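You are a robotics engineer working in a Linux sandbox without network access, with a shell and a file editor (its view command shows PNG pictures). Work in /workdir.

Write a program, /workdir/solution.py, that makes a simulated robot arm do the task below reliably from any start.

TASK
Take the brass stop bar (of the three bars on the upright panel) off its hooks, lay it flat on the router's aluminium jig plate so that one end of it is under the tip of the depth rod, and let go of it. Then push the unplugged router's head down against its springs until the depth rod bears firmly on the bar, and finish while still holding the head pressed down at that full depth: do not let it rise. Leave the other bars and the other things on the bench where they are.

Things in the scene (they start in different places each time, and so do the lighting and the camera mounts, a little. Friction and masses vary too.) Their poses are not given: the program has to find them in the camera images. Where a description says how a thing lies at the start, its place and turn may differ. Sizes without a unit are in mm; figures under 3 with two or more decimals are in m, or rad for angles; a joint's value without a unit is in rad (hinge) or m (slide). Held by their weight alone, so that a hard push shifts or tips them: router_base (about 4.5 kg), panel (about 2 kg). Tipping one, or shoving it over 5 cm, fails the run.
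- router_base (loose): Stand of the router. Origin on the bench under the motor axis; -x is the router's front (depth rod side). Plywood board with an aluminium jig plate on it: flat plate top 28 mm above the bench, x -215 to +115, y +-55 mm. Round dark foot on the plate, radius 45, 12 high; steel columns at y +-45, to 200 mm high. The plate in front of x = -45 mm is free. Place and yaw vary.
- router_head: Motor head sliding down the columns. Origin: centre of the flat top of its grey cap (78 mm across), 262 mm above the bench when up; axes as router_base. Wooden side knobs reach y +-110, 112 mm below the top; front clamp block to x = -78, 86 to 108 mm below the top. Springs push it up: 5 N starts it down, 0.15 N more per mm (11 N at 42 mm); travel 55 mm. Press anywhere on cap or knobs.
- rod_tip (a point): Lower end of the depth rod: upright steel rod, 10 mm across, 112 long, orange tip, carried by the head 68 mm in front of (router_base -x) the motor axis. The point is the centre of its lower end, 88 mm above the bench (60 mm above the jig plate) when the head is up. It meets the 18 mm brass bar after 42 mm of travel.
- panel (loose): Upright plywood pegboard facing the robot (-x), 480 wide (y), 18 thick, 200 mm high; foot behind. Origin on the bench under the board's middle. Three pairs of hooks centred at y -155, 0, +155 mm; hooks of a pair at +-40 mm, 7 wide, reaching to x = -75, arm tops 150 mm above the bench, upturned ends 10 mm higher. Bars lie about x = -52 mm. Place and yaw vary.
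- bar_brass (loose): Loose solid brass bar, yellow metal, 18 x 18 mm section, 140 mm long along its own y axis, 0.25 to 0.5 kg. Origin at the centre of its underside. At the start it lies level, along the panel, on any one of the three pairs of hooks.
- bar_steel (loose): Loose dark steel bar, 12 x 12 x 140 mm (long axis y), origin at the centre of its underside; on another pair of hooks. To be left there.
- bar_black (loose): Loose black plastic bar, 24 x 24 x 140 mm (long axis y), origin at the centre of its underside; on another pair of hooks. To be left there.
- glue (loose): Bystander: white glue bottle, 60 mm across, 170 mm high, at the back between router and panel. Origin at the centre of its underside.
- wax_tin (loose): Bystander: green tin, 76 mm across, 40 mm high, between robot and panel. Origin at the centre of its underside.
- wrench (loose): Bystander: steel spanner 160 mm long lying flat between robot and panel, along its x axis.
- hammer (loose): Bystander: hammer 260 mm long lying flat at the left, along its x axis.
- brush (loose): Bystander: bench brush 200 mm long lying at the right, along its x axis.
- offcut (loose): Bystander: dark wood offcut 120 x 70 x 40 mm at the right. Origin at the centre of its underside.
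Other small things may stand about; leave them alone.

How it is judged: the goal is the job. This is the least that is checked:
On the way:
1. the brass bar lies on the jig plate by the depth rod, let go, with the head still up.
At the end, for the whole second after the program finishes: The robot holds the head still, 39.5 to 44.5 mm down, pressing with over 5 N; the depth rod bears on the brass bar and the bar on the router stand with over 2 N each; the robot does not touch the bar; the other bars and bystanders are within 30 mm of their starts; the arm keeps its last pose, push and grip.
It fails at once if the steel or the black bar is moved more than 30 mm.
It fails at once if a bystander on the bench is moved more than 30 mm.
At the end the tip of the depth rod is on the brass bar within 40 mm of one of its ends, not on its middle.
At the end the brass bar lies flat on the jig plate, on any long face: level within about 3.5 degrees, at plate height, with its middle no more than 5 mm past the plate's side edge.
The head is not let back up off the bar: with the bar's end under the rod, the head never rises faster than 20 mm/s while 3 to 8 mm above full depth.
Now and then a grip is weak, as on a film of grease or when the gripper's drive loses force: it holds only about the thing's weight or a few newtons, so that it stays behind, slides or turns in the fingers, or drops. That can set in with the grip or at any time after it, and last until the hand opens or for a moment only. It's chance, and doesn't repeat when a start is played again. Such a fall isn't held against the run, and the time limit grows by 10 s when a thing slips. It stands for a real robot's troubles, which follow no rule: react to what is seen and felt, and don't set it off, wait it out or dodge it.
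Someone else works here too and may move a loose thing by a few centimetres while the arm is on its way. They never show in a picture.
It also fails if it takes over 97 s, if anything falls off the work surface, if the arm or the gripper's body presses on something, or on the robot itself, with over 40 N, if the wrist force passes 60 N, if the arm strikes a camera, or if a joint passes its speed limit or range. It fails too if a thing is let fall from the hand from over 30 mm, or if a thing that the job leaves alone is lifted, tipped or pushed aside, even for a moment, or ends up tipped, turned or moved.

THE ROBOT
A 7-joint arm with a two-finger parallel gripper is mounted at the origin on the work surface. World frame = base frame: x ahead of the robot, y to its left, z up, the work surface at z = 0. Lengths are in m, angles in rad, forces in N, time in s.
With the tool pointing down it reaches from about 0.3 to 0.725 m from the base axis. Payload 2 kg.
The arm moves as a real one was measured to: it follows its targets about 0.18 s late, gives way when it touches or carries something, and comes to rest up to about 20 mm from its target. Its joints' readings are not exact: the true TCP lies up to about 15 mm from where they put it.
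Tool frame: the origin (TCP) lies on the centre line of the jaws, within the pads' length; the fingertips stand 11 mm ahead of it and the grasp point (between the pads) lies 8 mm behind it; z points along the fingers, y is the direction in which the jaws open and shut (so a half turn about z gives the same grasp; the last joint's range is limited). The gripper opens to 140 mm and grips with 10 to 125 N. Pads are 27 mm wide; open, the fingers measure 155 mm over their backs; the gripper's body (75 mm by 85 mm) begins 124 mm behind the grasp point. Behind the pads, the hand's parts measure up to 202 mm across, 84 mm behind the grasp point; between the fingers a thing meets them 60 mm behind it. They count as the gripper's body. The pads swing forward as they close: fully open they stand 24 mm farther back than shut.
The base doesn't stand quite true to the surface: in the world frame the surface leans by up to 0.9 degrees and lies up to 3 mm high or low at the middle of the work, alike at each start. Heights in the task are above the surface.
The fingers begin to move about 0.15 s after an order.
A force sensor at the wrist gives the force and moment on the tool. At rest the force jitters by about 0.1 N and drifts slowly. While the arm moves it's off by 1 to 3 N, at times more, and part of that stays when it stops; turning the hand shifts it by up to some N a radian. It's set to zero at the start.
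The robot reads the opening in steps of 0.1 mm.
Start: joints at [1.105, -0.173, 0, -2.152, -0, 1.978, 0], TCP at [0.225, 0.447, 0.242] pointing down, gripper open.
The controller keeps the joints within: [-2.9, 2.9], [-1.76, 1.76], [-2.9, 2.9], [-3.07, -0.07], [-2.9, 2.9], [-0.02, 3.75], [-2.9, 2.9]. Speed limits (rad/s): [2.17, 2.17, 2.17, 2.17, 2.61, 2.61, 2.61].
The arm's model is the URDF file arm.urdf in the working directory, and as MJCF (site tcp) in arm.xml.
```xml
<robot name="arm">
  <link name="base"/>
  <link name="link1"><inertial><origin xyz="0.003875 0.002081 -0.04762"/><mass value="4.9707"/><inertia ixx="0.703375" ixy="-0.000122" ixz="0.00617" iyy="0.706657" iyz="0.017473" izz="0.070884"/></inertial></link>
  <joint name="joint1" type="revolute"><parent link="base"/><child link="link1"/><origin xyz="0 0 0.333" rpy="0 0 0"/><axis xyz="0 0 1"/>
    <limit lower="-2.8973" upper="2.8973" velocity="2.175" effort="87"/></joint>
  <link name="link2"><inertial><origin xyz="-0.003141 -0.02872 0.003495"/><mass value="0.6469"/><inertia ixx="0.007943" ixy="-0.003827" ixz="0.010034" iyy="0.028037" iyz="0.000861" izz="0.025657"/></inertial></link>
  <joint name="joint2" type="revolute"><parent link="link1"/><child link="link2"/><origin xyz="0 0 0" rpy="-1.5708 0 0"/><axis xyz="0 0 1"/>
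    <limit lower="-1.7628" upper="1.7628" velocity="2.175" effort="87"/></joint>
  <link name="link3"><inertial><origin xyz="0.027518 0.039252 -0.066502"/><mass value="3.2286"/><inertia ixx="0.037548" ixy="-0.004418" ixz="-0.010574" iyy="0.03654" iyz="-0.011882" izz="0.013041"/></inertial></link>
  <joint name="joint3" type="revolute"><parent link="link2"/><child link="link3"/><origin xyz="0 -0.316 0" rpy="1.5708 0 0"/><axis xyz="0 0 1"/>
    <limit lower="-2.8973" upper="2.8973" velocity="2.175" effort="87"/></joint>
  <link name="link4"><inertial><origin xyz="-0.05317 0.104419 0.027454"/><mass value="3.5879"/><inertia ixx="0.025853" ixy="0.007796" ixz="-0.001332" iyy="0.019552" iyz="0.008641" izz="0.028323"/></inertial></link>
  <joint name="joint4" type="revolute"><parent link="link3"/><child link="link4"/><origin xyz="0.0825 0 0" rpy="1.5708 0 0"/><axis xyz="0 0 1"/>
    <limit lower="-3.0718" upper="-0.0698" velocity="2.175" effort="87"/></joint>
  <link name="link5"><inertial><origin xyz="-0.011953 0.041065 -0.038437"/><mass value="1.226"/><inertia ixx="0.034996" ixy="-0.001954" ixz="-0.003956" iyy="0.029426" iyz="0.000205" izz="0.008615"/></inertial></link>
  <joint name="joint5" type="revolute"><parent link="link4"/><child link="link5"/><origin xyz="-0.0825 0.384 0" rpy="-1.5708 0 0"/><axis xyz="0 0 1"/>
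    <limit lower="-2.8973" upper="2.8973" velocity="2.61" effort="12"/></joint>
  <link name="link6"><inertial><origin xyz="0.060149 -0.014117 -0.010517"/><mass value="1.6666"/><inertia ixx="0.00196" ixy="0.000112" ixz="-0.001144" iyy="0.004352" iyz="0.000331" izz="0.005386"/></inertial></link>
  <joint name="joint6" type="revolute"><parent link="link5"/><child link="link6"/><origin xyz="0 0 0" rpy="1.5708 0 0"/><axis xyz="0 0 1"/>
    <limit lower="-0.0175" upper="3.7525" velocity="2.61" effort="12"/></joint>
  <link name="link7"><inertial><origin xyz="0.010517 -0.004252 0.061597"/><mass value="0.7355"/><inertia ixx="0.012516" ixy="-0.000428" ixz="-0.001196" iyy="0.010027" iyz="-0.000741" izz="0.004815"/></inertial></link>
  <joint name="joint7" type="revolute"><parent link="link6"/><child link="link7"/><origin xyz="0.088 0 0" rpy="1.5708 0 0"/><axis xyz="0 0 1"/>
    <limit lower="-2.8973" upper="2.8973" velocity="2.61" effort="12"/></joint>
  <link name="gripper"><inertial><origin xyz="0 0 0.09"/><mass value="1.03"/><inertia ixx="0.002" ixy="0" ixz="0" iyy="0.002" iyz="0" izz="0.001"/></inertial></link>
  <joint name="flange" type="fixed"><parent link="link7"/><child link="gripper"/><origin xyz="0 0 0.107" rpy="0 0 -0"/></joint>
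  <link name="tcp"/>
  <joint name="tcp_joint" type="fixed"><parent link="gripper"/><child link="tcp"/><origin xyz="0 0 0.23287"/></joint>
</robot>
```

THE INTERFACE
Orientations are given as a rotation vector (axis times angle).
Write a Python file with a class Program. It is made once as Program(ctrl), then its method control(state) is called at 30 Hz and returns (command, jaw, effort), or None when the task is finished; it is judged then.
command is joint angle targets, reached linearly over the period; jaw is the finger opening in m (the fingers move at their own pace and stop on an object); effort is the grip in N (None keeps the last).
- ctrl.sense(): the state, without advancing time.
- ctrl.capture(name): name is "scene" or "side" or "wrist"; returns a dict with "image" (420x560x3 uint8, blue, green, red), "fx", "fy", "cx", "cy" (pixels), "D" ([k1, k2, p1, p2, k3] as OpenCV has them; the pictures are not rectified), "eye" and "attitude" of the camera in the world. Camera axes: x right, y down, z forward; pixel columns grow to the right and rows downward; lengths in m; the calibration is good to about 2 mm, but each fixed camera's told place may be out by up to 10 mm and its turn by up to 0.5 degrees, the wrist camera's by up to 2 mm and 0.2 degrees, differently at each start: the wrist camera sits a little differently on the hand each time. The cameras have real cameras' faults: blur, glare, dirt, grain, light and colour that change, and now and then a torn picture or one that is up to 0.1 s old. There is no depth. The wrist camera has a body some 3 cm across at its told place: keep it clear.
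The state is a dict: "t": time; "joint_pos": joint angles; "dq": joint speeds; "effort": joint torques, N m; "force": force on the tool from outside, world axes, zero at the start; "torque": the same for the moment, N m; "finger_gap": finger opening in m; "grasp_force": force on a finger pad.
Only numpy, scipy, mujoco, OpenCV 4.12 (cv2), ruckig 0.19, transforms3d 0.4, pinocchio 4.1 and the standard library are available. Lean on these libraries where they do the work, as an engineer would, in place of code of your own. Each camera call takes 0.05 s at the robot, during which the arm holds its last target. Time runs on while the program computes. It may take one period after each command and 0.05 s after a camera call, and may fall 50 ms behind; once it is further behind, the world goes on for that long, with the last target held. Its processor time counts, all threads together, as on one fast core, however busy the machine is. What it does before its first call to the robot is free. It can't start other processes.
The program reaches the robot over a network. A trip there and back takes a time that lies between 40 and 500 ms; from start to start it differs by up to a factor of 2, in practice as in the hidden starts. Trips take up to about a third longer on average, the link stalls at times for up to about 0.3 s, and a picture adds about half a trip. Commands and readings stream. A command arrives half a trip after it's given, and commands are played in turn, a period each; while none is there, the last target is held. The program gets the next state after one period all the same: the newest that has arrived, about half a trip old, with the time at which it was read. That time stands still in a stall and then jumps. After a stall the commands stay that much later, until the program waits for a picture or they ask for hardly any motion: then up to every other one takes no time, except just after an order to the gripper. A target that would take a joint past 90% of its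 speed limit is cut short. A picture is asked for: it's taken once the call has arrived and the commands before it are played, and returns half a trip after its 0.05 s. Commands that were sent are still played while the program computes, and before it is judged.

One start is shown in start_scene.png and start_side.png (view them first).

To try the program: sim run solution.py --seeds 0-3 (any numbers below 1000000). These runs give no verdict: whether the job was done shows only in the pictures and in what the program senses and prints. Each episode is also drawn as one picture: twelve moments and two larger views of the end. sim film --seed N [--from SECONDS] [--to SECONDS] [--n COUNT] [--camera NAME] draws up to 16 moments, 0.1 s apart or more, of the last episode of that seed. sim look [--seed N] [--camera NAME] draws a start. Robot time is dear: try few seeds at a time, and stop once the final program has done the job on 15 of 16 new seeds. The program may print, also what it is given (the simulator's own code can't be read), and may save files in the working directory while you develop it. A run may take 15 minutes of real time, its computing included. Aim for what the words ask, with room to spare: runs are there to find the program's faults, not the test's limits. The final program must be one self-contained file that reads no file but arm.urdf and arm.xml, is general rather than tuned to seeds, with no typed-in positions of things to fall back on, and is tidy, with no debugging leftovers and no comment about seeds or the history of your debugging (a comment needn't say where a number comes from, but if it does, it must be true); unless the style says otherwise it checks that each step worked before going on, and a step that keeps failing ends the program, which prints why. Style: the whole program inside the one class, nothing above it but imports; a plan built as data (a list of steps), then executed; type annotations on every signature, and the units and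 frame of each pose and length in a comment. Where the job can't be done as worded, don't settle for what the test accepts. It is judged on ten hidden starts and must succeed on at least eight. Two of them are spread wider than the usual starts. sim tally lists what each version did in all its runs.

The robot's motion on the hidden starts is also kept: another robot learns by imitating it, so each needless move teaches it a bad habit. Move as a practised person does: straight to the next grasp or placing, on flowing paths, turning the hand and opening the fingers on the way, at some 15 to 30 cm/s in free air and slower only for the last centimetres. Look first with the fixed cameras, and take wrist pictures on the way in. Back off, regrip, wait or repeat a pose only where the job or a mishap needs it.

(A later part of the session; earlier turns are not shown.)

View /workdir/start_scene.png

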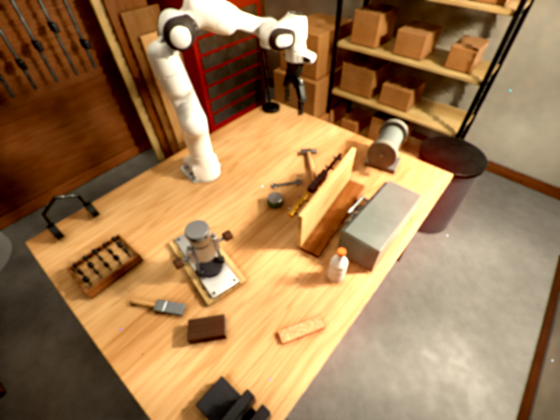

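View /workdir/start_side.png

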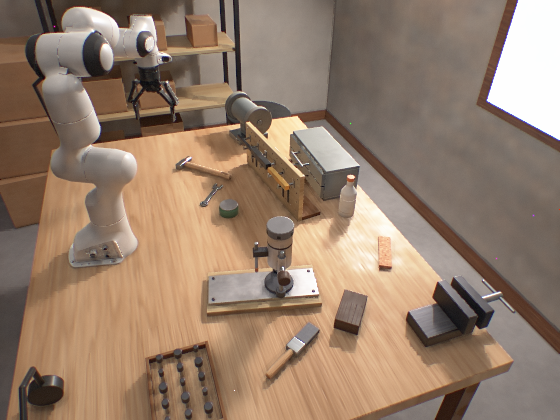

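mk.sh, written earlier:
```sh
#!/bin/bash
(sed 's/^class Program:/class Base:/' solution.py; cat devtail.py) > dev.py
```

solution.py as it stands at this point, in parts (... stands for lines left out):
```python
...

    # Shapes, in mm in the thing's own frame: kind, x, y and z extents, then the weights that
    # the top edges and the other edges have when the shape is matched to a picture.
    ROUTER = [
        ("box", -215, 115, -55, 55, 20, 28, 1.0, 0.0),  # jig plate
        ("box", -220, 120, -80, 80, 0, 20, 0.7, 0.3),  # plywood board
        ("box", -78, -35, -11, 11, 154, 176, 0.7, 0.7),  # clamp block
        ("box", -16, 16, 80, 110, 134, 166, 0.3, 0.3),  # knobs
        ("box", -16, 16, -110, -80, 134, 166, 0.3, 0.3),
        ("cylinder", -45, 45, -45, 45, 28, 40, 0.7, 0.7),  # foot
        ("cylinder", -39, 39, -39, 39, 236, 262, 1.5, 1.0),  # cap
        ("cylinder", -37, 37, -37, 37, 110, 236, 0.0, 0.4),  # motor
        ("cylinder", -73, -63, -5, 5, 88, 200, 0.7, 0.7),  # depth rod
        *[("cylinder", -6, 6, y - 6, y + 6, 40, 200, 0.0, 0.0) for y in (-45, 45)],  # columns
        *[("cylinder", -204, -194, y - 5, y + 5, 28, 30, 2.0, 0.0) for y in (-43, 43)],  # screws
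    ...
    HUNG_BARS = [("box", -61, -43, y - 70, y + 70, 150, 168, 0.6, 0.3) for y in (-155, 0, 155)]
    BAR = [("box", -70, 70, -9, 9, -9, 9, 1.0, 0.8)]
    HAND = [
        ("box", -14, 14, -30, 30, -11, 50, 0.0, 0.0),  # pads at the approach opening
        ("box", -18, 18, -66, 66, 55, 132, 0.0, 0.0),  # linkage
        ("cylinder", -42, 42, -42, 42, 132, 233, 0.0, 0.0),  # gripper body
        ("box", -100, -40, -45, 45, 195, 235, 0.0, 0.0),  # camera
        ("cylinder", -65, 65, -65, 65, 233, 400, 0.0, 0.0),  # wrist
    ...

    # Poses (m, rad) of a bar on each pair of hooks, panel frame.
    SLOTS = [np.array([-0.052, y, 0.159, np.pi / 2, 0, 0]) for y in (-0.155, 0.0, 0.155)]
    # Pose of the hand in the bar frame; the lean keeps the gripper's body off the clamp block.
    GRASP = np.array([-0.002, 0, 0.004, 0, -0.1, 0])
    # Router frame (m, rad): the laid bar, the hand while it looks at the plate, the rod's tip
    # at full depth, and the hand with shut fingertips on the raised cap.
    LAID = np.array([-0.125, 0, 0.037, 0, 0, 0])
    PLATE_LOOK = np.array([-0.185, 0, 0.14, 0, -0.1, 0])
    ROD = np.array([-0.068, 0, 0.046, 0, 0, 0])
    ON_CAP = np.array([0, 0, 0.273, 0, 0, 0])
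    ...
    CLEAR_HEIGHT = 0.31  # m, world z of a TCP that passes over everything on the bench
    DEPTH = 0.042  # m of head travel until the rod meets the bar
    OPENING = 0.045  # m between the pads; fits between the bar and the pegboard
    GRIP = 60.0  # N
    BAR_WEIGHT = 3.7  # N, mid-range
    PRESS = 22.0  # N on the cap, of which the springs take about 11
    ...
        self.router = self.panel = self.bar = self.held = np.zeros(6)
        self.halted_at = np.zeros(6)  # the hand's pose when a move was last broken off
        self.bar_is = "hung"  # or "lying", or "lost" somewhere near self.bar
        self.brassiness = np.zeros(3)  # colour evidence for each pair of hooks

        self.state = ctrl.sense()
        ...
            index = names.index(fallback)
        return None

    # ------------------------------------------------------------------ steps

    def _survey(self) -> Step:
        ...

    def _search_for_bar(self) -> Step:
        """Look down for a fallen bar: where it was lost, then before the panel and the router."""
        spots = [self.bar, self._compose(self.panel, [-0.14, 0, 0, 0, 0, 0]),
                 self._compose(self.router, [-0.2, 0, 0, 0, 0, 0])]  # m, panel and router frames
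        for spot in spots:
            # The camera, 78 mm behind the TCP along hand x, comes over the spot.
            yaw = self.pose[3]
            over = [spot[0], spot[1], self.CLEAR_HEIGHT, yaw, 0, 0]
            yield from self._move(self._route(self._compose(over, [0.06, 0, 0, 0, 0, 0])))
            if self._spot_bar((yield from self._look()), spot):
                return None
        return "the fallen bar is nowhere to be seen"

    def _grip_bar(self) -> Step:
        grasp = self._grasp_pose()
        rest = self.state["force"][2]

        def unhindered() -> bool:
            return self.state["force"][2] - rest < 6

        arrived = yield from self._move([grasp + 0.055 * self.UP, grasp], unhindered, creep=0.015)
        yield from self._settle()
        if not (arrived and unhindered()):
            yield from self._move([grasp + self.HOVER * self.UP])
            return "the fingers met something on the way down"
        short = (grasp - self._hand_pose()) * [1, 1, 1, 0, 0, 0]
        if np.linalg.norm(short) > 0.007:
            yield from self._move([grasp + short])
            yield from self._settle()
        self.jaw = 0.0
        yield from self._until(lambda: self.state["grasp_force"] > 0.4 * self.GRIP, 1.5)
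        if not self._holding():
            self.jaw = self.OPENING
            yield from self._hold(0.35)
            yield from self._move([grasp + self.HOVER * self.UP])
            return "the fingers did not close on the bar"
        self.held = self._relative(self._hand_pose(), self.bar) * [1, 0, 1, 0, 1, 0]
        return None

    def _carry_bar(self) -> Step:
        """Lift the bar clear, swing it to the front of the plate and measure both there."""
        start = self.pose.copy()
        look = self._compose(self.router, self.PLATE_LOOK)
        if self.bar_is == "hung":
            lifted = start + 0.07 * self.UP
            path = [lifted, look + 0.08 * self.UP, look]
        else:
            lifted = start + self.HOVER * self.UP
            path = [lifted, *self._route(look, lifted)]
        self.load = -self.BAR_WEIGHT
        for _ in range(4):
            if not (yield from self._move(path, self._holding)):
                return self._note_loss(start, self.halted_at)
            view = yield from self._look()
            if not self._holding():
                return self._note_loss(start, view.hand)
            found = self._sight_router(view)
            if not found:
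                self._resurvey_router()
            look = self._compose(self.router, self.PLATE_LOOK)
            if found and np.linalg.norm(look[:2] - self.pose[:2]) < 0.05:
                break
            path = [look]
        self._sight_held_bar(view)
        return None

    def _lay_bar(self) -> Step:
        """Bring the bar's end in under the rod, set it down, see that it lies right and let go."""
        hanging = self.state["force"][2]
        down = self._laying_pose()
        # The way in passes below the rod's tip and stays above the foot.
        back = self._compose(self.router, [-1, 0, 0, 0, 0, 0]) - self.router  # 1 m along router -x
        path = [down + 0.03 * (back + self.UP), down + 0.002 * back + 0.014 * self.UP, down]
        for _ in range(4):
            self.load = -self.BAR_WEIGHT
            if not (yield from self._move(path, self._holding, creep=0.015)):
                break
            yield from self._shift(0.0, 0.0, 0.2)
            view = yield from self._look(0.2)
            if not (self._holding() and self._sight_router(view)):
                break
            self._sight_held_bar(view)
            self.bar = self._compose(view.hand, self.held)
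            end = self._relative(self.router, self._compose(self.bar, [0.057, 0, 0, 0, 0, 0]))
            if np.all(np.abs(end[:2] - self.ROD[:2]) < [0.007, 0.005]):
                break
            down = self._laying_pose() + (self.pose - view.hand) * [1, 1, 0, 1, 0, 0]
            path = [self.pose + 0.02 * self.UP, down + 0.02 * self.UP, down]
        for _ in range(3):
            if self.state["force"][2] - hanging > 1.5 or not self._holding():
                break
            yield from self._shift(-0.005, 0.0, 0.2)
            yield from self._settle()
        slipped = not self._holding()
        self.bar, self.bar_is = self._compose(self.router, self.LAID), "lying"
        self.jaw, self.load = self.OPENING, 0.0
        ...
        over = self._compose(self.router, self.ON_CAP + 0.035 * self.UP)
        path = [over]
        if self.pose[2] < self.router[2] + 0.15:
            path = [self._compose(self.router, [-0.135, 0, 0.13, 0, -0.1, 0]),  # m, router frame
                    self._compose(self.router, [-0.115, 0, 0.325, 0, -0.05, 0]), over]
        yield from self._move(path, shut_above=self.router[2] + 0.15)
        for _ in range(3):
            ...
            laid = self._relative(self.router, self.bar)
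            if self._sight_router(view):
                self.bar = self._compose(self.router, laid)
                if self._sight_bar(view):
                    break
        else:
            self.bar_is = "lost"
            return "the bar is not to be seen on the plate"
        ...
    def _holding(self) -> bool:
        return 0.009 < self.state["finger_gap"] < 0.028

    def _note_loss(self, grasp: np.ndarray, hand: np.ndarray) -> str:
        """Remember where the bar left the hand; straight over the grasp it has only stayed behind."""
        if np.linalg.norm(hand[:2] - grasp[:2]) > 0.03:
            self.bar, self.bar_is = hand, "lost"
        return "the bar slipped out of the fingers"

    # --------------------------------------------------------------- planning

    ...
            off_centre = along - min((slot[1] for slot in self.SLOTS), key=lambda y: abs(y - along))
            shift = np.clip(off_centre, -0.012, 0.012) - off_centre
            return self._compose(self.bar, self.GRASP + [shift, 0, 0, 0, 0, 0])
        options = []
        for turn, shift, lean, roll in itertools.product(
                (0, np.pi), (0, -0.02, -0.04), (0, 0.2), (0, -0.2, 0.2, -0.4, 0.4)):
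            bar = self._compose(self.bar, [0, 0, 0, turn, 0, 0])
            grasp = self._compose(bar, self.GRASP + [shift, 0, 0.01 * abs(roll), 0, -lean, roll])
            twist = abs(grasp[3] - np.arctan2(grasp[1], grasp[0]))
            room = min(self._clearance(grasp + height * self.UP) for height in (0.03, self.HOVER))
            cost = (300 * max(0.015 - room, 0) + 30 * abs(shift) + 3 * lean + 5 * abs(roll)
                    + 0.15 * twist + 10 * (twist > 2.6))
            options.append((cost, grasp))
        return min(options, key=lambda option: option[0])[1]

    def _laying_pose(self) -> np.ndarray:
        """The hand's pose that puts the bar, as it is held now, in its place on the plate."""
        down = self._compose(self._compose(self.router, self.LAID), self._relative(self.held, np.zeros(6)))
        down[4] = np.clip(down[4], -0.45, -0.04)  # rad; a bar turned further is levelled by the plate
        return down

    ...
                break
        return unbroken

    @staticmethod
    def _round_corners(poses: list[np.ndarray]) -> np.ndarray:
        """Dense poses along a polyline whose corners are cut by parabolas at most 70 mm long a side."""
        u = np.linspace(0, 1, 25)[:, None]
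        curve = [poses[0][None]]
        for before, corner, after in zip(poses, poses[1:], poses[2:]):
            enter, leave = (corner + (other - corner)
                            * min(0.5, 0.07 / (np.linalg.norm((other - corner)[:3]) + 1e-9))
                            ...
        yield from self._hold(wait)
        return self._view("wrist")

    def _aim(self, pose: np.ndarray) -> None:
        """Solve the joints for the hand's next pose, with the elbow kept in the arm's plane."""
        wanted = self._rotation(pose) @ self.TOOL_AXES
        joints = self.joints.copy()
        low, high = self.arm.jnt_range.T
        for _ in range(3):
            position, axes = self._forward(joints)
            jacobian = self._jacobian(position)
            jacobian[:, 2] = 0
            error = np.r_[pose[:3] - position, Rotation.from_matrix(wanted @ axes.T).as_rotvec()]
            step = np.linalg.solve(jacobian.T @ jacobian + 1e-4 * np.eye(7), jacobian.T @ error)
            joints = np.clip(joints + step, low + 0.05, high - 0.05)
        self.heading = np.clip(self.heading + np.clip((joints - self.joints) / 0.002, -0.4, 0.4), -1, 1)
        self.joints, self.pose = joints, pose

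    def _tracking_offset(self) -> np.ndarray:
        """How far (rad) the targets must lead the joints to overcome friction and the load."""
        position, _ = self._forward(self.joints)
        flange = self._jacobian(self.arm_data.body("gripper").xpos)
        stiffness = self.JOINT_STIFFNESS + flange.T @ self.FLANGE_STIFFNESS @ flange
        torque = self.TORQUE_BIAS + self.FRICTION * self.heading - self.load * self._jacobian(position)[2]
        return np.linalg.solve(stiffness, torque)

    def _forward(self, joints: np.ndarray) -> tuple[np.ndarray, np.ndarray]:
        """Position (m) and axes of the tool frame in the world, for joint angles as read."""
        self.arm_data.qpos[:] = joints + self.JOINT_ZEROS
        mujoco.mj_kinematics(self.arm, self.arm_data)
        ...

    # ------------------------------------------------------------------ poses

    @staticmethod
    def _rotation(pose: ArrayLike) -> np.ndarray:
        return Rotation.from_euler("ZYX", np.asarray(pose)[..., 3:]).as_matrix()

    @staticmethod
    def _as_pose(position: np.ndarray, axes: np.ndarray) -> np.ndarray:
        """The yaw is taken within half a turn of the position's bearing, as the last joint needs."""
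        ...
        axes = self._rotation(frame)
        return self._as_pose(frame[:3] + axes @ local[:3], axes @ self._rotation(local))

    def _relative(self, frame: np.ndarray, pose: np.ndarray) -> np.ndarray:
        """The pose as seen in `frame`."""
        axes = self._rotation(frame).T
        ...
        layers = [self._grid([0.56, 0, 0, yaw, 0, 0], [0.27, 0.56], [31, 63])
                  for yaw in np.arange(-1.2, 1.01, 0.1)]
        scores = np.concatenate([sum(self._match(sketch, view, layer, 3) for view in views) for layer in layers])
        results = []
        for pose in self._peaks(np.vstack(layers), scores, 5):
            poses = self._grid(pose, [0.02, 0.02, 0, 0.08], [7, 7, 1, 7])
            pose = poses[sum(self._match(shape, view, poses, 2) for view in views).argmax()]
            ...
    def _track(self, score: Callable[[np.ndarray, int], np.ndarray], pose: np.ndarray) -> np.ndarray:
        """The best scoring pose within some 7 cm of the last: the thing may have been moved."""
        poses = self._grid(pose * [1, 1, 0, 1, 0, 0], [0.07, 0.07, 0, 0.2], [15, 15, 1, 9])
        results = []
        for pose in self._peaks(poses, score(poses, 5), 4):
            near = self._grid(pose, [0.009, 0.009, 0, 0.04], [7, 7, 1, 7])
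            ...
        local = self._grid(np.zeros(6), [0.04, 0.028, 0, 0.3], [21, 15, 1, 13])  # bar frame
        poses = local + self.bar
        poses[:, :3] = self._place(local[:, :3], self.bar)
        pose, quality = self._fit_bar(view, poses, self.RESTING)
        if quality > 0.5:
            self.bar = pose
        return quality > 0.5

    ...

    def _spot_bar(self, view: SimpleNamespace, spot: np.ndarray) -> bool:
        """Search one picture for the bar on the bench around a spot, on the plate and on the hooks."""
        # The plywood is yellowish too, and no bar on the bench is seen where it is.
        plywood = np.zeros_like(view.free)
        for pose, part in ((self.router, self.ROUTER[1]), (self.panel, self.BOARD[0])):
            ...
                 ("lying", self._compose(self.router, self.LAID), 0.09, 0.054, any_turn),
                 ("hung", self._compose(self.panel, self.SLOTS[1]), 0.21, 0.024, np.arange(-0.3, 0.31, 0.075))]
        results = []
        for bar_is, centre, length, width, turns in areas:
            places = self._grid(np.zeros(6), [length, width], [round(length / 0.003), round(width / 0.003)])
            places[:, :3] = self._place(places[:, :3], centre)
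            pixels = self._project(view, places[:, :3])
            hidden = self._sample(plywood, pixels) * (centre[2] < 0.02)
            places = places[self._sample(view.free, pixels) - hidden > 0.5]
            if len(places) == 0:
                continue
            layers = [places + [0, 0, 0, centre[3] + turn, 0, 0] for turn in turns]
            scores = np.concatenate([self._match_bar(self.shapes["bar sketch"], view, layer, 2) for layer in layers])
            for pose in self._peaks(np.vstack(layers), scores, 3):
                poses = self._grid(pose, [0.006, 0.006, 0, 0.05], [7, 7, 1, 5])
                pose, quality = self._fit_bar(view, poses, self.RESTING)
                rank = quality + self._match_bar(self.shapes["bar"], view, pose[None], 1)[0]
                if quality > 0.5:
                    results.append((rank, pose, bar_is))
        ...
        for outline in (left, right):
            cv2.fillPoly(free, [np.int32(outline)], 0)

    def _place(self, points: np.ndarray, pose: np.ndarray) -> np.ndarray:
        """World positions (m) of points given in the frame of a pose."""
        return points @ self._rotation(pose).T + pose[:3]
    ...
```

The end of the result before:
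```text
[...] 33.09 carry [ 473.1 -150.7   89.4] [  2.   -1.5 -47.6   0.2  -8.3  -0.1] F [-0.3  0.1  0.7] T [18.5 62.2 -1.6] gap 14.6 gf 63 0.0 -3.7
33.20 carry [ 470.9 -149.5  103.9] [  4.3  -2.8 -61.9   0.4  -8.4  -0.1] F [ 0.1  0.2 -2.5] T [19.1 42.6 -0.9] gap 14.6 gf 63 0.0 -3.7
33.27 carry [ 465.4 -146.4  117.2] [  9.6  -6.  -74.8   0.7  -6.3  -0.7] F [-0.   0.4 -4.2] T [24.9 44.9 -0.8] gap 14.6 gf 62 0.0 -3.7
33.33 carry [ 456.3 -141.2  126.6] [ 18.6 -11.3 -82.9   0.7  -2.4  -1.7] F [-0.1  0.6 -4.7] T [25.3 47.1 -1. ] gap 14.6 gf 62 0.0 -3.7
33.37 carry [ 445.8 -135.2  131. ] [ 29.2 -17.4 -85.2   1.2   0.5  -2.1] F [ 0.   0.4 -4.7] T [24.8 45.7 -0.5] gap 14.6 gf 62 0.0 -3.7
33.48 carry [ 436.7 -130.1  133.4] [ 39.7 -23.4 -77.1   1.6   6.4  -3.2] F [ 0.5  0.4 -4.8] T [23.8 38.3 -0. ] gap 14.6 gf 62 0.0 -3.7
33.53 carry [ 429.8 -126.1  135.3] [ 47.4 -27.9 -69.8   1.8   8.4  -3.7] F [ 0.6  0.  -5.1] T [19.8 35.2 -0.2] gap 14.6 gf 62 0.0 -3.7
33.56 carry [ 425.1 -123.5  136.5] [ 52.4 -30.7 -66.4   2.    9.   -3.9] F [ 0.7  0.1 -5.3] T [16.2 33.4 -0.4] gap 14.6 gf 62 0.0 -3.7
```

View /workdir/pics/part_0_10.png

View /workdir/pics/part_1_10.png

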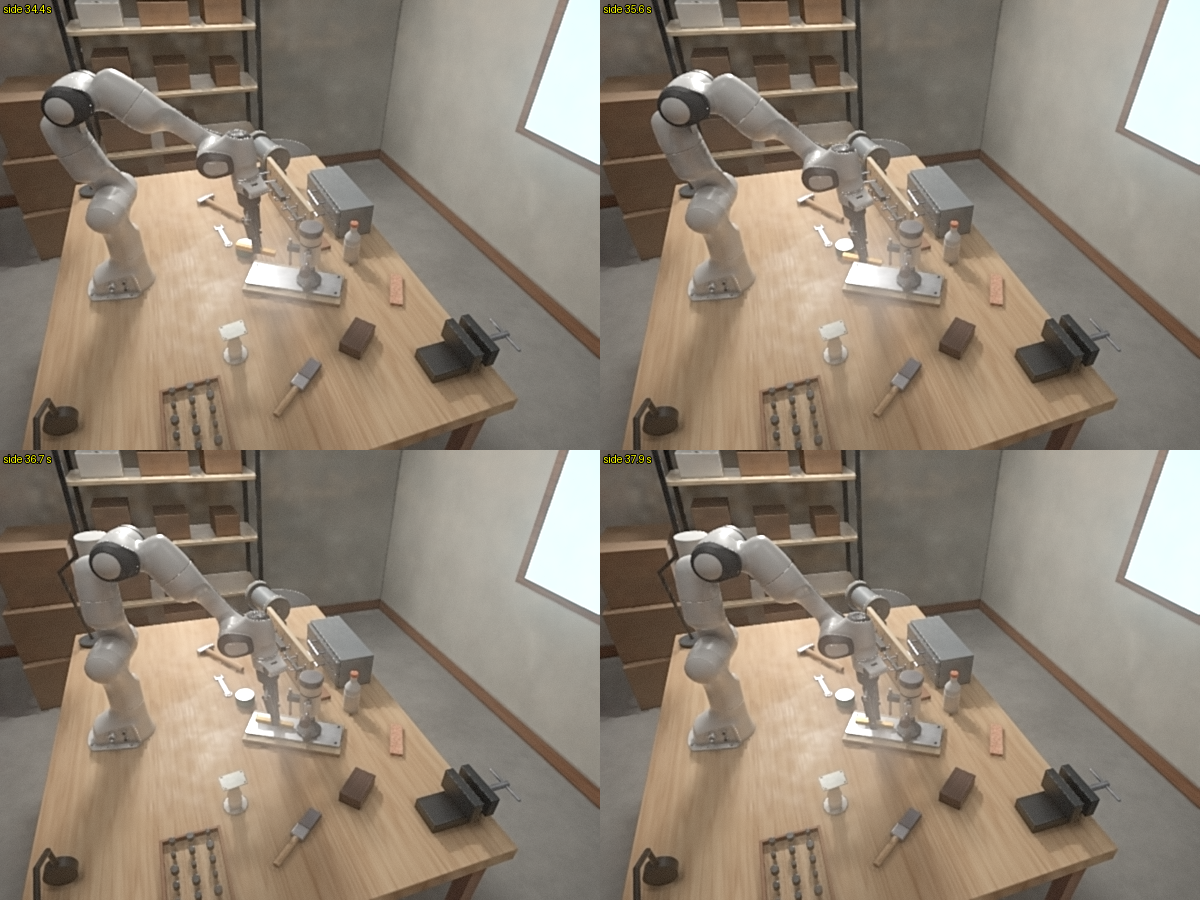

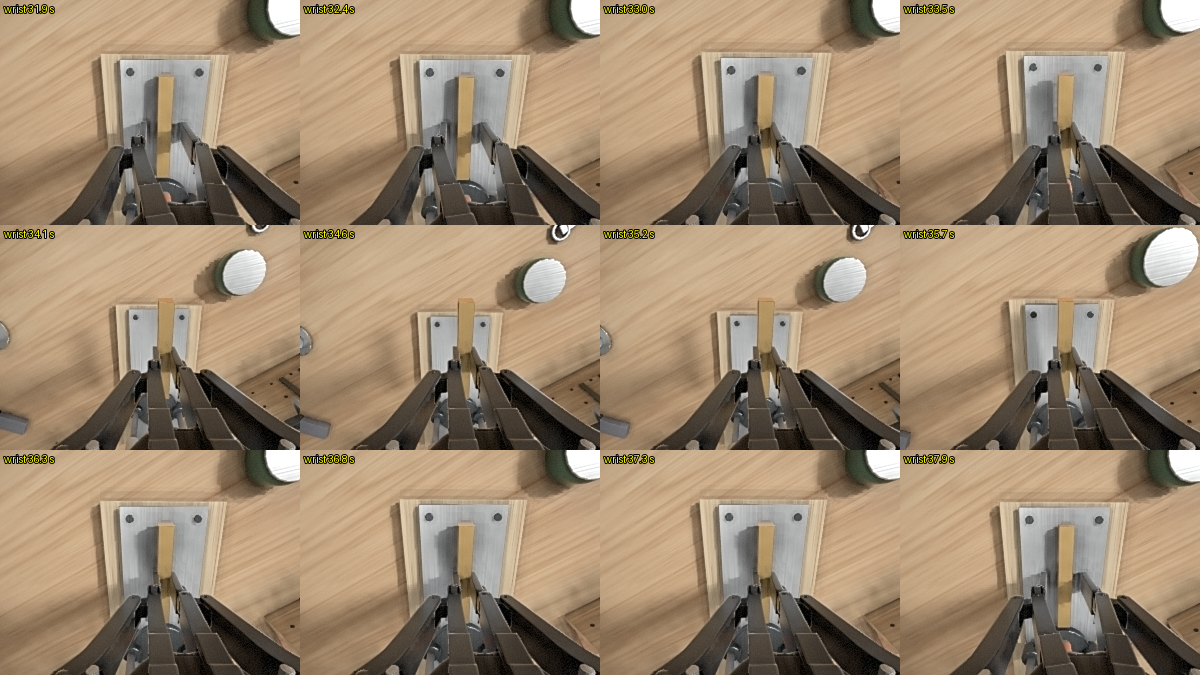

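```bash
cd /workdir; python - <<'E'
exec(open('ed.py').read())
rep('''the lean keeps the gripper's body off the clamp block.
    GRASP = np.array([-0.002, 0, 0.004, 0, -0.1, 0])''','''set back to keep the gripper's body off the clamp block.
    GRASP = np.array([-0.007, 0, 0.007, 0, 0, 0])''')
rep("[-0.185, 0, 0.14, 0, -0.1, 0]","[-0.19, 0, 0.135, 0, 0, 0]")
rep("0.273","0.276")
rep('("box", -14, 14, -30, 30, -11, 50, 0.0, 0.0),  # pads at the approach opening','("box", -14, 14, -24, 24, -11, 50, 0.0, 0.0),  # pads, a little open')
rep('("cylinder", -42, 42, -42, 42, 132','("box", -38, 38, -43, 43, 132')
rep("    GRIP = 60.0","    NARROW = 0.032  # m between the pads, for a bar that may lie close to other things\n    GRIP = 60.0")
rep("        self.brassiness = np.zeros(3)","        self.blocked: list[np.ndarray] = []  # hand poses at which the fingers met something\n        self.brassiness = np.zeros(3)")
between("    def _grip_bar","    def _lay_bar",'''    def _grip_bar(self) -> Step:
        """Come down around the bar and close on it."""
        grasp = self._grasp_pose()
        rest = self.state["force"][2]
        opening = self.jaw = self.OPENING if self.bar_is == "hung" else self.NARROW

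        def unhindered() -> bool:
            return self.state["force"][2] - rest < 7

        arrived = yield from self._move([grasp + 0.055 * self.UP, grasp], unhindered, creep=0.015)
        yield from self._settle()
        if not (arrived and unhindered()):
            self.blocked.append(grasp)
            yield from self._move([grasp + self.HOVER * self.UP])
            return "the fingers met something on the way down"
        for _ in range(3):
            self.jaw = 0.0
            yield from self._until(lambda: self.state["finger_gap"] < 0.021, 1.5)
            yield from self._until(self._firm, 0.2)
            if self._firm():
                self.held = self._relative(self._hand_pose(), self.bar) * [1, 0, 1, 0, 1, 0]
                return None
            too_weak = self._holding()
            self.jaw = opening
            yield from self._until(lambda: self.state["finger_gap"] > opening - 0.003, 1.5)
            if not too_weak:
                break
        yield from self._move([grasp + self.HOVER * self.UP])
        return "the fingers did not get a firm hold of the bar"

    def _carry_bar(self) -> Step:
        """Lift the bar clear, swing it to the front of the plate and measure both there."""
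        start = self.pose
        look = self._compose(self.router, self.PLATE_LOOK)
        if self.bar_is == "hung":
            # Up over the hooks' ends and out, so that the bar never hangs over its neighbours.
            out = start + 0.07 * self._backward(self.panel) + 0.07 * self.UP
            path = [start + 0.05 * self.UP, out, look + 0.09 * self.UP, look]
        else:
            lifted = start + self.HOVER * self.UP
            path = [lifted, *self._route(look, lifted)]

        def just_lifted(hand: np.ndarray) -> bool:
            return bool(np.linalg.norm(hand[:2] - start[:2]) < 0.015)

        def secure() -> bool:
            return self._firm() or (self._holding() and not just_lifted(self._hand_pose()))

        self.load = -self.BAR_WEIGHT
        for _ in range(4):
            arrived = yield from self._move(path, secure)
            if not arrived and self._holding():
                yield from self._put_back(start)
                return "the grip went weak as the bar was lifted"
            if arrived:
                view = yield from self._look()
            if not self._holding():
                hand = self.halted_at if not arrived else view.hand
                if not just_lifted(hand):
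                    self.bar, self.bar_is = hand, "lost"
                return "the bar slipped out of the fingers"
            found = self._sight_router(view)
            if not found:
                self._resurvey_router()
            look = self._compose(self.router, self.PLATE_LOOK)
            if found and np.linalg.norm(look[:2] - self.pose[:2]) < 0.05:
                self._sight_held_bar(view)
                return None
            path = [look]
        yield from self._move(self._route(start + self.HOVER * self.UP), self._holding)
        yield from self._put_back(start)
        return "the wrist camera does not show the router"

    def _put_back(self, grasp: np.ndarray) -> Step:
        """Lower the bar onto where it was taken from, and let go."""
        rise = np.clip(self.pose[2] - grasp[2], 0, 0.06)
        yield from self._move([grasp + rise * self.UP, grasp], self._holding, creep=0.01)
        self.jaw, self.load = self.OPENING, 0.0
        yield from self._hold(0.35)

''')
rep('''        back = self._compose(self.router, [-1, 0, 0, 0, 0, 0]) - self.router  # 1 m along router -x
''','''        back = self._backward(self.router)
''')
rep("    def _relative(",'''    @staticmethod
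    def _backward(frame: np.ndarray) -> np.ndarray:
        """1 m along a frame's -x (towards the robot for panel and router), for adding to a pose."""
        return np.array([-np.cos(frame[3]), -np.sin(frame[3]), 0, 0, 0, 0])

    def _relative(''')
between("    def _note_loss","    # ------------------------------------------------------------",'''    def _firm(self) -> bool:
        return self._holding() and self.state["grasp_force"] > 0.45 * self.GRIP

''')
rep('''[self._compose(self.router, [-0.135, 0, 0.13, 0, -0.1, 0]),  # m, router frame
                    self._compose(self.router, [-0.115, 0, 0.325, 0, -0.05, 0]), over]''','''[self.pose + 0.01 * self._backward(self.router) + 0.09 * self.UP,
                    over + 0.115 * self._backward(self.router) + 0.015 * self.UP, over]''')
rep('''                if self._sight_bar(view):
                    break
        else:''','''                if self._sight_bar(self._without(view, self.router, [self.CLAMP, self.MOTOR])):
                    break
        else:''')
rep('''    ROUTER = [
''','''    PLYWOOD = ("box", -220, 120, -80, 80, 0, 20, 0.7, 0.3)
    CLAMP = ("box", -78, -35, -11, 11, 154, 176, 0.7, 0.7)
    MOTOR = ("cylinder", -37, 37, -37, 37, 110, 236, 0.0, 0.4)
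    ROUTER = [
        PLYWOOD, CLAMP, MOTOR,
''')
rep('        ("box", -220, 120, -80, 80, 0, 20, 0.7, 0.3),  # plywood board\n        ("box", -78, -35, -11, 11, 154, 176, 0.7, 0.7),  # clamp block\n','')
rep('        ("cylinder", -37, 37, -37, 37, 110, 236, 0.0, 0.4),  # motor\n','')
between("        options = []\n","    def _laying_pose",'''        options = []
        tilts = [(0, 0), (-0.2, 0), (0.2, 0), (0, -0.2), (0, 0.2), (0, -0.4), (0, 0.4), (-0.4, 0)]
        for turn, shift, (pitch, roll) in itertools.product((0, np.pi), (0, -0.018, -0.036), tilts):
            bar = self._compose(self.bar, [0, 0, 0, turn, 0, 0])
            grasp = self._compose(bar, self.GRASP + [shift, 0, 0.01 * abs(pitch + roll), 0, pitch, roll])
            twist = abs(grasp[3] - np.arctan2(grasp[1], grasp[0]))
            cramped = sum(max(room - self._clearance(grasp + height * self.UP), 0)
                          for height, room in ((0.003, 0.004), (0.04, 0.015), (self.HOVER, 0.015)))
            tried = sum(np.linalg.norm(grasp[:2] - other[:2]) < 0.012 for other in self.blocked)
            options.append((300 * cramped + 30 * abs(shift) + 3 * abs(pitch) + 5 * abs(roll)
                            + 0.15 * twist + 10 * (twist > 2.6) + 3 * tried, grasp))
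        options.sort(key=lambda option: option[0])
        return next((grasp for _, grasp in options if self._reachable(grasp)), options[0][1])

''')
rep("np.clip(down[4], -0.45, -0.04)","np.clip(down[4], -0.45, 0.0)")
between("    def _aim(","    def _tracking_offset",'''    def _aim(self, pose: np.ndarray) -> None:
        """Make the pose the hand's next target."""
        joints = self._solve(pose, self.joints, 3)
        self.heading = np.clip(self.heading + np.clip((joints - self.joints) / 0.002, -0.4, 0.4), -1, 1)
        self.joints, self.pose = joints, pose

    def _reachable(self, pose: np.ndarray) -> bool:
        bearing = np.arctan2(pose[1], pose[0])
        joints = self._solve(pose, np.array([bearing, 0.3, 0, -2.3, 0, 2.6, bearing - pose[3]]), 12)
        return bool(np.linalg.norm(self._hand_pose(joints)[:3] - pose[:3]) < 0.001)

    def _solve(self, pose: np.ndarray, joints: np.ndarray, rounds: int) -> np.ndarray:
        """Joints (rad) for a pose of the hand, from a first guess; the elbow stays in the arm's plane."""
        wanted = self._rotation(pose) @ self.TOOL_AXES
        low, high = self.arm.jnt_range.T
        for _ in range(rounds):
            position, axes = self._forward(joints)
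            jacobian = self._jacobian(position)
            jacobian[:, 2] = 0
            error = np.r_[pose[:3] - position, Rotation.from_matrix(wanted @ axes.T).as_rotvec()]
            step = np.linalg.solve(jacobian.T @ jacobian + 1e-4 * np.eye(7), jacobian.T @ error)
            joints = np.clip(joints + step, low + 0.06, high - 0.06)
        return joints

''')
between("        # The plywood is yellowish","        results = []\n        for bar_is",'''        # Plywood is yellowish too, so it is blanked wherever it cannot be the bar.
        bench = self._without(self._without(view, self.router, [self.PLYWOOD]), self.panel, self.BOARD[:1])
        plate = self._without(view, self.router, [self.CLAMP, self.MOTOR])
        any_turn, slight_turn = np.arange(-1.57, 1.57, 0.075), np.arange(-0.3, 0.31, 0.075)
        # Each area: how a bar there is, the picture, its centre, half extents (m), the turns tried.
        areas = [("lying", bench, np.r_[spot[:2], self.panel[2] + 0.009, 0, 0, 0], 0.24, 0.24, any_turn),
                 ("lying", plate, self._compose(self.router, self.LAID), 0.09, 0.054, any_turn),
                 ("hung", view, self._compose(self.panel, self.SLOTS[1]), 0.21, 0.024, slight_turn)]
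''')
rep("for bar_is, centre, length","for bar_is, view, centre, length")
rep('''            pixels = self._project(view, places[:, :3])
            hidden = self._sample(plywood, pixels) * (centre[2] < 0.02)
            places = places[self._sample(view.free, pixels) - hidden > 0.5]
''','''            places = places[self._sample(view.free, self._project(view, places[:, :3])) > 0.5]
''')
rep("    def _place(",'''    def _without(self, view: SimpleNamespace, pose: np.ndarray, parts: list[tuple]) -> SimpleNamespace:
        """A copy of the view in which these parts of the thing at `pose` are blanked."""
        free = view.free.copy()
        for part in parts:
            corners = self._place(np.array(list(itertools.product(*np.reshape(part[1:7], (3, 2)) / 1e3))), pose)
            if ((corners - view.eye) @ view.lens[2]).min() > 0.02:
                cv2.fillConvexPoly(free, cv2.convexHull(np.int32(self._project(view, corners))), 0)
        return SimpleNamespace(**{**vars(view), "free": free, "yellow": view.yellow * free, "spread": {}})

    def _place(''')
rep("        pose, quality = self._fit_bar(view, poses, self.RESTING)\n        if quality > 0.5:\n            self.bar","        pose, quality = self._fit_bar(view, poses, self.RESTING, 2 * np.linalg.norm(local[:, :2], axis=1))\n        if quality > 0.5:\n            self.bar")
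rep("spots = [self.bar, self._compose(self.panel, [-0.14, 0, 0, 0, 0, 0]),\n                 self._compose(self.router, [-0.2, 0, 0, 0, 0, 0])]  # m, panel and router frames",
"spots = [self.bar, self.panel + 0.14 * self._backward(self.panel),\n                 self.router + 0.2 * self._backward(self.router)]")
rep('''            yaw = self.pose[3]
            over = [spot[0], spot[1], self.CLEAR_HEIGHT, yaw, 0, 0]
            yield from self._move(self._route(self._compose(over, [0.06, 0, 0, 0, 0, 0])))''','''            over = np.r_[spot[:2], self.CLEAR_HEIGHT, self.pose[3], 0, 0]
            yield from self._move(self._route(over - 0.03 * self._backward(over)))''')
rep("# The camera, 78 mm behind the TCP along hand x, comes over the spot.","# With the TCP a little beyond the spot, the camera sees it clear of the fingers.")
save()
E
echo "{'1845':('carry the bar',50),'1760':('carry the bar',42),'1494':('carry the bar',36),'1543':('carry the bar',98)}" > inject.txt; ./mk.sh; sim run dev.py --seeds 10-13 | grep -v 'q 0.[0-4]'
```

```text
seed 10: ran (28.84 s, 1.93 s of it while the program computed)
  peaks (forces smoothed over 0.04 s; joint_speed as a share of its limit): {'wrist_N': 21.52, 'joint_speed': 0.44}
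  printed:
      [0.0-0.0] survey err [0. 0. 0. 0.] F [0. 0. 0.] gap 139.9 gf 0
         bare panel moved [  0. -11.  -4.  -2.] z -3.9 sup 0.92
         bar rel [ -52.7  159.3  159.  1585.5    0.1    0.1] q 0.86 col 0.20
      [0.0-3.8] find the bar err [ 1.   0.2 -0.3 -1.1] F [ 0.1 -0.5  0.3] gap 45.0 gf 0
      [3.8-6.4] grip the bar err [ 1.1  2.5 -0.4 -0.3] F [ 0.4 -0.6 -1.6] gap 14.5 gf 62
    INJECT at [ 0.451  0.081  0.228  0.388  0.    -0.   ]
      [6.4-9.1] carry the bar err [ 12.5  16.3  59.3 114.1] F [ 0.3 -1.5  1.9] gap 0.0 gf 0
    9.1 s, carry the bar: the bar slipped out of the fingers
         bar rel [ -59.7 -251.5    9.  -772.1    1.    -0.4] q 0.84 col 0.24
         bar rel [ -36.4 -273.9    8.9 -776.4    1.    -0.4] q 0.66 col 0.15
         bar rel [ -15.5 -294.9    8.9 -787.4    1.    -0.4] q 0.64 col 0.15
         bar rel [ -81.7   43.9  159.  1544.6   -0.4    1.1] q 0.59 col 0.10
         bar rel [ -81.9   33.8  159.  1551.5   -0.4    1.1] q 0.55 col 0.07
         bar rel [ -59.  -250.1    9.  -769.3    1.    -0.4] q 0.88 col 0.17
      [9.1-13.7] find the bar err [-1.3 -0.8 -2.2  2.4] F [0.2 0.3 0.3] gap 45.0 gf 0
      [13.7-15.9] grip the bar err [ 1.8 -0.7  2.4  1.2] F [-2.4 -0.2 10.3] gap 18.6 gf 33
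         router moved [ -0. -17.  -3.  -1.] z -3.3 sup 0.94
         bar rel [ 37.   -0.8 -12.3 -11.   11.1   0. ] q 0.55 col 0.25 held [ 41.1  -0.  -12.3  -0.    4.1  -0. ]
      [15.9-19.3] carry the bar err [ 0.6 -0.3 -0.5 -2.1] F [ 0.3  0.  -3.3] gap 16.6 gf 55
         router moved [-0.  0.  0. -0.] z -3.0 sup 0.89
      [19.3-22.0] lay the bar err [1.8 1.  5.1 0.3] F [ 0.2  0.5 -0.7] gap 20.8 gf 10
         router moved [ 0. -0.  2.  1.] z -1.4 sup 0.86
         bar rel [-120.    -2.9   37.   -23.1    0.2    0.1] q 1.00 col 0.39
      [22.0-24.8] check the bar err [ 3.5 -0.8 -0.1 -0.3] F [ 0.6 -0.  -0.1] gap 0.0 gf 0
    Done: holding the head 39 mm down with 21 N.
      [24.8-27.4] press the head err [ 1.9 -0.7 -0.9  0.7] F [ 0.   0.1 20.7] gap 0.0 gf 10
    key 1845_12201
seed 11: ran (27.57 s, 1.88 s of it while the program computed)
  peaks (forces smoothed over 0.04 s; joint_speed as a share of its limit): {'wrist_N': 21.5, 'joint_speed': 0.79}
  printed:
      [0.0-0.0] survey err [0. 0. 0. 0.] F [0. 0. 0.] gap 139.9 gf 0
         bare panel moved [-2. -3. -2. 28.] z -2.1 sup 0.86
         bar rel [ -52.6   -2.5  159.  1577.7   -0.     0.1] q 0.88 col 0.24
      [0.0-3.7] find the bar err [ 1.1 -0.9  0.5 -0.5] F [-0.2 -0.1 -0.2] gap 45.0 gf 0
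      [3.7-6.1] grip the bar err [ 0.9  1.7  1.6 -0.9] F [-2.2  0.   6.4] gap 15.2 gf 44
    INJECT at [ 0.346  0.011  0.229  0.135  0.    -0.002]
      [6.1-8.5] carry the bar err [10.6  9.5 65.8 84.5] F [-0.4 -1.1  1.8] gap 0.0 gf 0
    8.5 s, carry the bar: the bar slipped out of the fingers
         bar rel [-145.  -337.     9.5 1282.9    1.     3.7] q 0.84 col 0.24
         bar rel [  80.2 -424.7   38.7  -51.3    3.6   -0.1] q 0.51 col 0.03
         bar rel [   9.  -420.8   39.   -56.4    3.5   -0.2] q 0.50 col 0.02
         bar rel [-148.2 -336.     9.5 1292.1    1.     3.6] q 0.93 col 0.23
      [8.5-13.1] find the bar err [-0.6  0.7 -1.4 -1.3] F [ 0.1 -0.1  0.1] gap 45.0 gf 0
      [13.1-15.6] grip the bar err [ 2.8 -2.1  2.2  1. ] F [-0.9 -1.5 20.8] gap 18.6 gf 35
         router moved [ 4. -2. -3. -9.] z -2.8 sup 0.79
      [15.6-18.1] carry the bar err [0.5 0.5 2.8 1.9] F [-0.1  0.2 -3.4] gap 16.6 gf 54
         router moved [-1. -0. -0. -2.] z -2.8 sup 0.70
         bar rel [-122.7    3.4   40.6   -3.1   -9.4    0.8] q 0.51 col 0.32
      [18.1-20.8] lay the bar err [1.6 0.1 3.5 0.2] F [-0.4 -0.1 -2.2] gap 19.1 gf 26
         router moved [2. 1. 1. 5.] z -1.9 sup 0.82
         bar rel [-112.1    0.4   37.   -11.     0.     0.1] q 0.94 col 0.35
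      [20.8-23.5] check the bar err [ 6.1 -2.8 -1.1 -0.3] F [-0.1  0.3  0.1] gap 0.0 gf 0
    Done: holding the head 40 mm down with 22 N.
      [23.5-26.1] press the head err [ 0.4 -1.   0.3  1. ] F [-0.4  0.6 22. ] gap 0.0 gf 11
    key 1760_12448
seed 12: ran (26.97 s, 1.83 s of it while the program computed)
  peaks (forces smoothed over 0.04 s; joint_speed as a share of its limit): {'wrist_N': 20.6, 'joint_speed': 0.67}
  printed:
      [0.0-0.0] survey err [0. 0. 0. 0.] F [0. 0. 0.] gap 139.9 gf 0
         bare panel moved [ 8.  1. -3.  2.] z -2.8 sup 0.82
         bar rel [ -52.5  159.8  159.  1577.4    0.1   -0. ] q 0.89 col 0.35
      [0.0-3.3] find the bar err [ 0.  -0.1 -0.1 -2. ] F [ 0.  -0.3  0.2] gap 45.0 gf 0
      [3.3-5.7] grip the bar err [ 0.6  0.4  0.8 -1.8] F [ 0.4  0.7 -1.1] gap 14.3 gf 62
    INJECT at [ 0.388  0.189  0.231  1.549 -0.     0.001]
      [5.7-7.9] carry the bar err [ -3.5  66.7  11.  308.9] F [ 0.6  0.2 -0.2] gap 0.0 gf 0
    7.9 s, carry the bar: the bar slipped out of the fingers
         bar rel [-187.2  -20.9    8.7  834.8   -1.    -1.4] q 0.99 col 0.40
         bar rel [-194.5  -29.     8.7  834.    -1.    -1.4] q 0.94 col 0.34
         bar rel [-199.8  -34.9    8.7  834.7   -0.9   -1.4] q 0.89 col 0.30
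         bar rel [ -83.2   12.9  159.  1580.2    0.2   -1.6] q 0.58 col 0.15
         bar rel [-188.2  -22.4    8.7  833.6   -1.1   -1.3] q 0.85 col 0.36
      [7.9-12.5] find the bar err [ 0.1  0.7 -0.1 -1.1] F [-0.1  0.   0.2] gap 45.0 gf 0
      [12.5-14.8] grip the bar err [-0.2  2.4  1.4 -0. ] F [-3.7 -1.2  6.5] gap 16.4 gf 29
         router moved [ 0. -4. -0. -5.] z -0.3 sup 0.86
         bar rel [ 5.2 -0.2 -8.4 -5.3  0.3 -0.1] q 0.77 col 0.28 held [ 4.7 -0.  -8.4  0.   1.1 -0. ]
      [14.8-17.4] carry the bar err [ 1.6 -1.3  2.5 -0.2] F [-0.5  0.3 -3. ] gap 14.9 gf 59
         router moved [-0.  0.  0. -1.] z 0.1 sup 0.88
         bar rel [-125.     0.2   36.     7.7   -1.4    3.4] q 0.82 col 0.34
      [17.4-20.2] lay the bar err [ 0.7  0.4 -0.7 -0.9] F [-0.5  0.4 -0.7] gap 15.9 gf 43
         router moved [0. 0. 2. 1.] z 2.1 sup 0.82
         bar rel [-116.6    1.    37.     4.5   -0.     0.1] q 0.95 col 0.52
      [20.2-22.9] check the bar err [3.3 0.2 0.  0.8] F [-0.2  0.4  0.3] gap 0.0 gf 0
    Done: holding the head 40 mm down with 20 N.
      [22.9-25.5] press the head err [ 1.9 -0.4 -4.7  0.4] F [-1.2  0.8 20.7] gap 0.0 gf 10
    key 1494_12212
seed 13: ran (29.84 s, 1.93 s of it while the program computed)
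  peaks (forces smoothed over 0.04 s; joint_speed as a share of its limit): {'wrist_N': 21.41, 'joint_speed': 0.48}; upsets: ['router_base was moved 32 mm at 9.6 s']
  printed:
      [0.0-0.0] survey err [0. 0. 0. 0.] F [0. 0. 0.] gap 139.9 gf 0
         bare panel moved [-2.  3. -3. 15.] z -2.5 sup 0.95
         bar rel [ -52.5  152.7  159.  1560.4    0.1    0.2] q 0.74 col 0.21
      [0.0-3.8] find the bar err [1.7 0.8 0.1 0.2] F [ 0.1 -0.   0. ] gap 45.0 gf 0
      [3.8-6.2] grip the bar err [2.  2.3 0.2 4.5] F [-4.2  0.6  5.3] gap 15.2 gf 44
    INJECT at [ 0.445 -0.203  0.141 -0.453  0.     0.   ]
      [6.2-10.5] carry the bar err [ 3.4 -5.7  2.3 -1.2] F [ 0.7  0.6 -0.2] gap 0.0 gf 0
    10.5 s, carry the bar: the bar slipped out of the fingers
         bar rel [  60.  -436.6    9.1   69.2    0.3   -0.1] q 0.93 col 0.22
         bar rel [  86.6 -434.4    9.1   79.7    0.4   -0.1] q 0.83 col 0.15
         bar rel [  18.7 -439.4    9.1   64.9    0.4   -0.1] q 0.60 col 0.17
         bar rel [ 102.  -435.1   39.6   61.3    0.3   -0.1] q 0.58 col 0.13
         bar rel [  70.7 -435.5    9.1   81.5    0.4    0.1] q 0.75 col 0.23
      [10.5-15.2] find the bar err [ 3.8 -2.4 -3.4  1. ] F [0.8 0.8 0.2] gap 45.0 gf 0
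      [15.2-17.5] grip the bar err [ 2.  -0.7  2.1  0.9] F [-0.7  0.9  3.2] gap 16.0 gf 60
         router moved [-13. -26.   3.  -3.] z 2.5 sup 0.68
         bar rel [-5.7  2.9 -9.1 11.5  2.7  0.1] q 0.85 col 0.23 held [ 4.8 -0.  -9.1 -0.   3.9  0. ]
      [17.5-19.5] carry the bar err [ 1.  -1.2  0.1  1.4] F [ 0.7  0.6 -3.9] gap 16.0 gf 59
         router moved [-0.  0. -3.  2.] z 0.0 sup 0.79
         bar rel [-124.1    0.2   34.5   -0.2 -143.9    1.4] q 0.77 col 0.37
      [19.5-23.0] lay the bar err [-0.8 -0.4 -0.5 -2.2] F [ 0.7  0.6 -0. ] gap 16.0 gf 60
         router moved [ 1.  0.  2. -0.] z 1.7 sup 0.84
         bar rel [-114.4   -0.8   37.    11.7   -0.     0.1] q 0.95 col 0.38
      [23.0-25.7] check the bar err [ 2.4 -1.2 -2.8  0.9] F [0.9 0.5 0.2] gap 0.0 gf 0
    Done: holding the head 39 mm down with 21 N.
      [25.7-28.3] press the head err [ 3.4 -1.5 -3.4  0.8] F [ 0.4  0.4 20.9] gap 0.0 gf 10
    key 1543_12359
seed 10 drawn, picture: /workdir/pics/film_39_10.png
seed 11 drawn, picture: /workdir/pics/film_39_11.png
seed 12 drawn, picture: /workdir/pics/film_39_12.png
seed 13 drawn, picture: /workdir/pics/film_39_13.png
4 run
```

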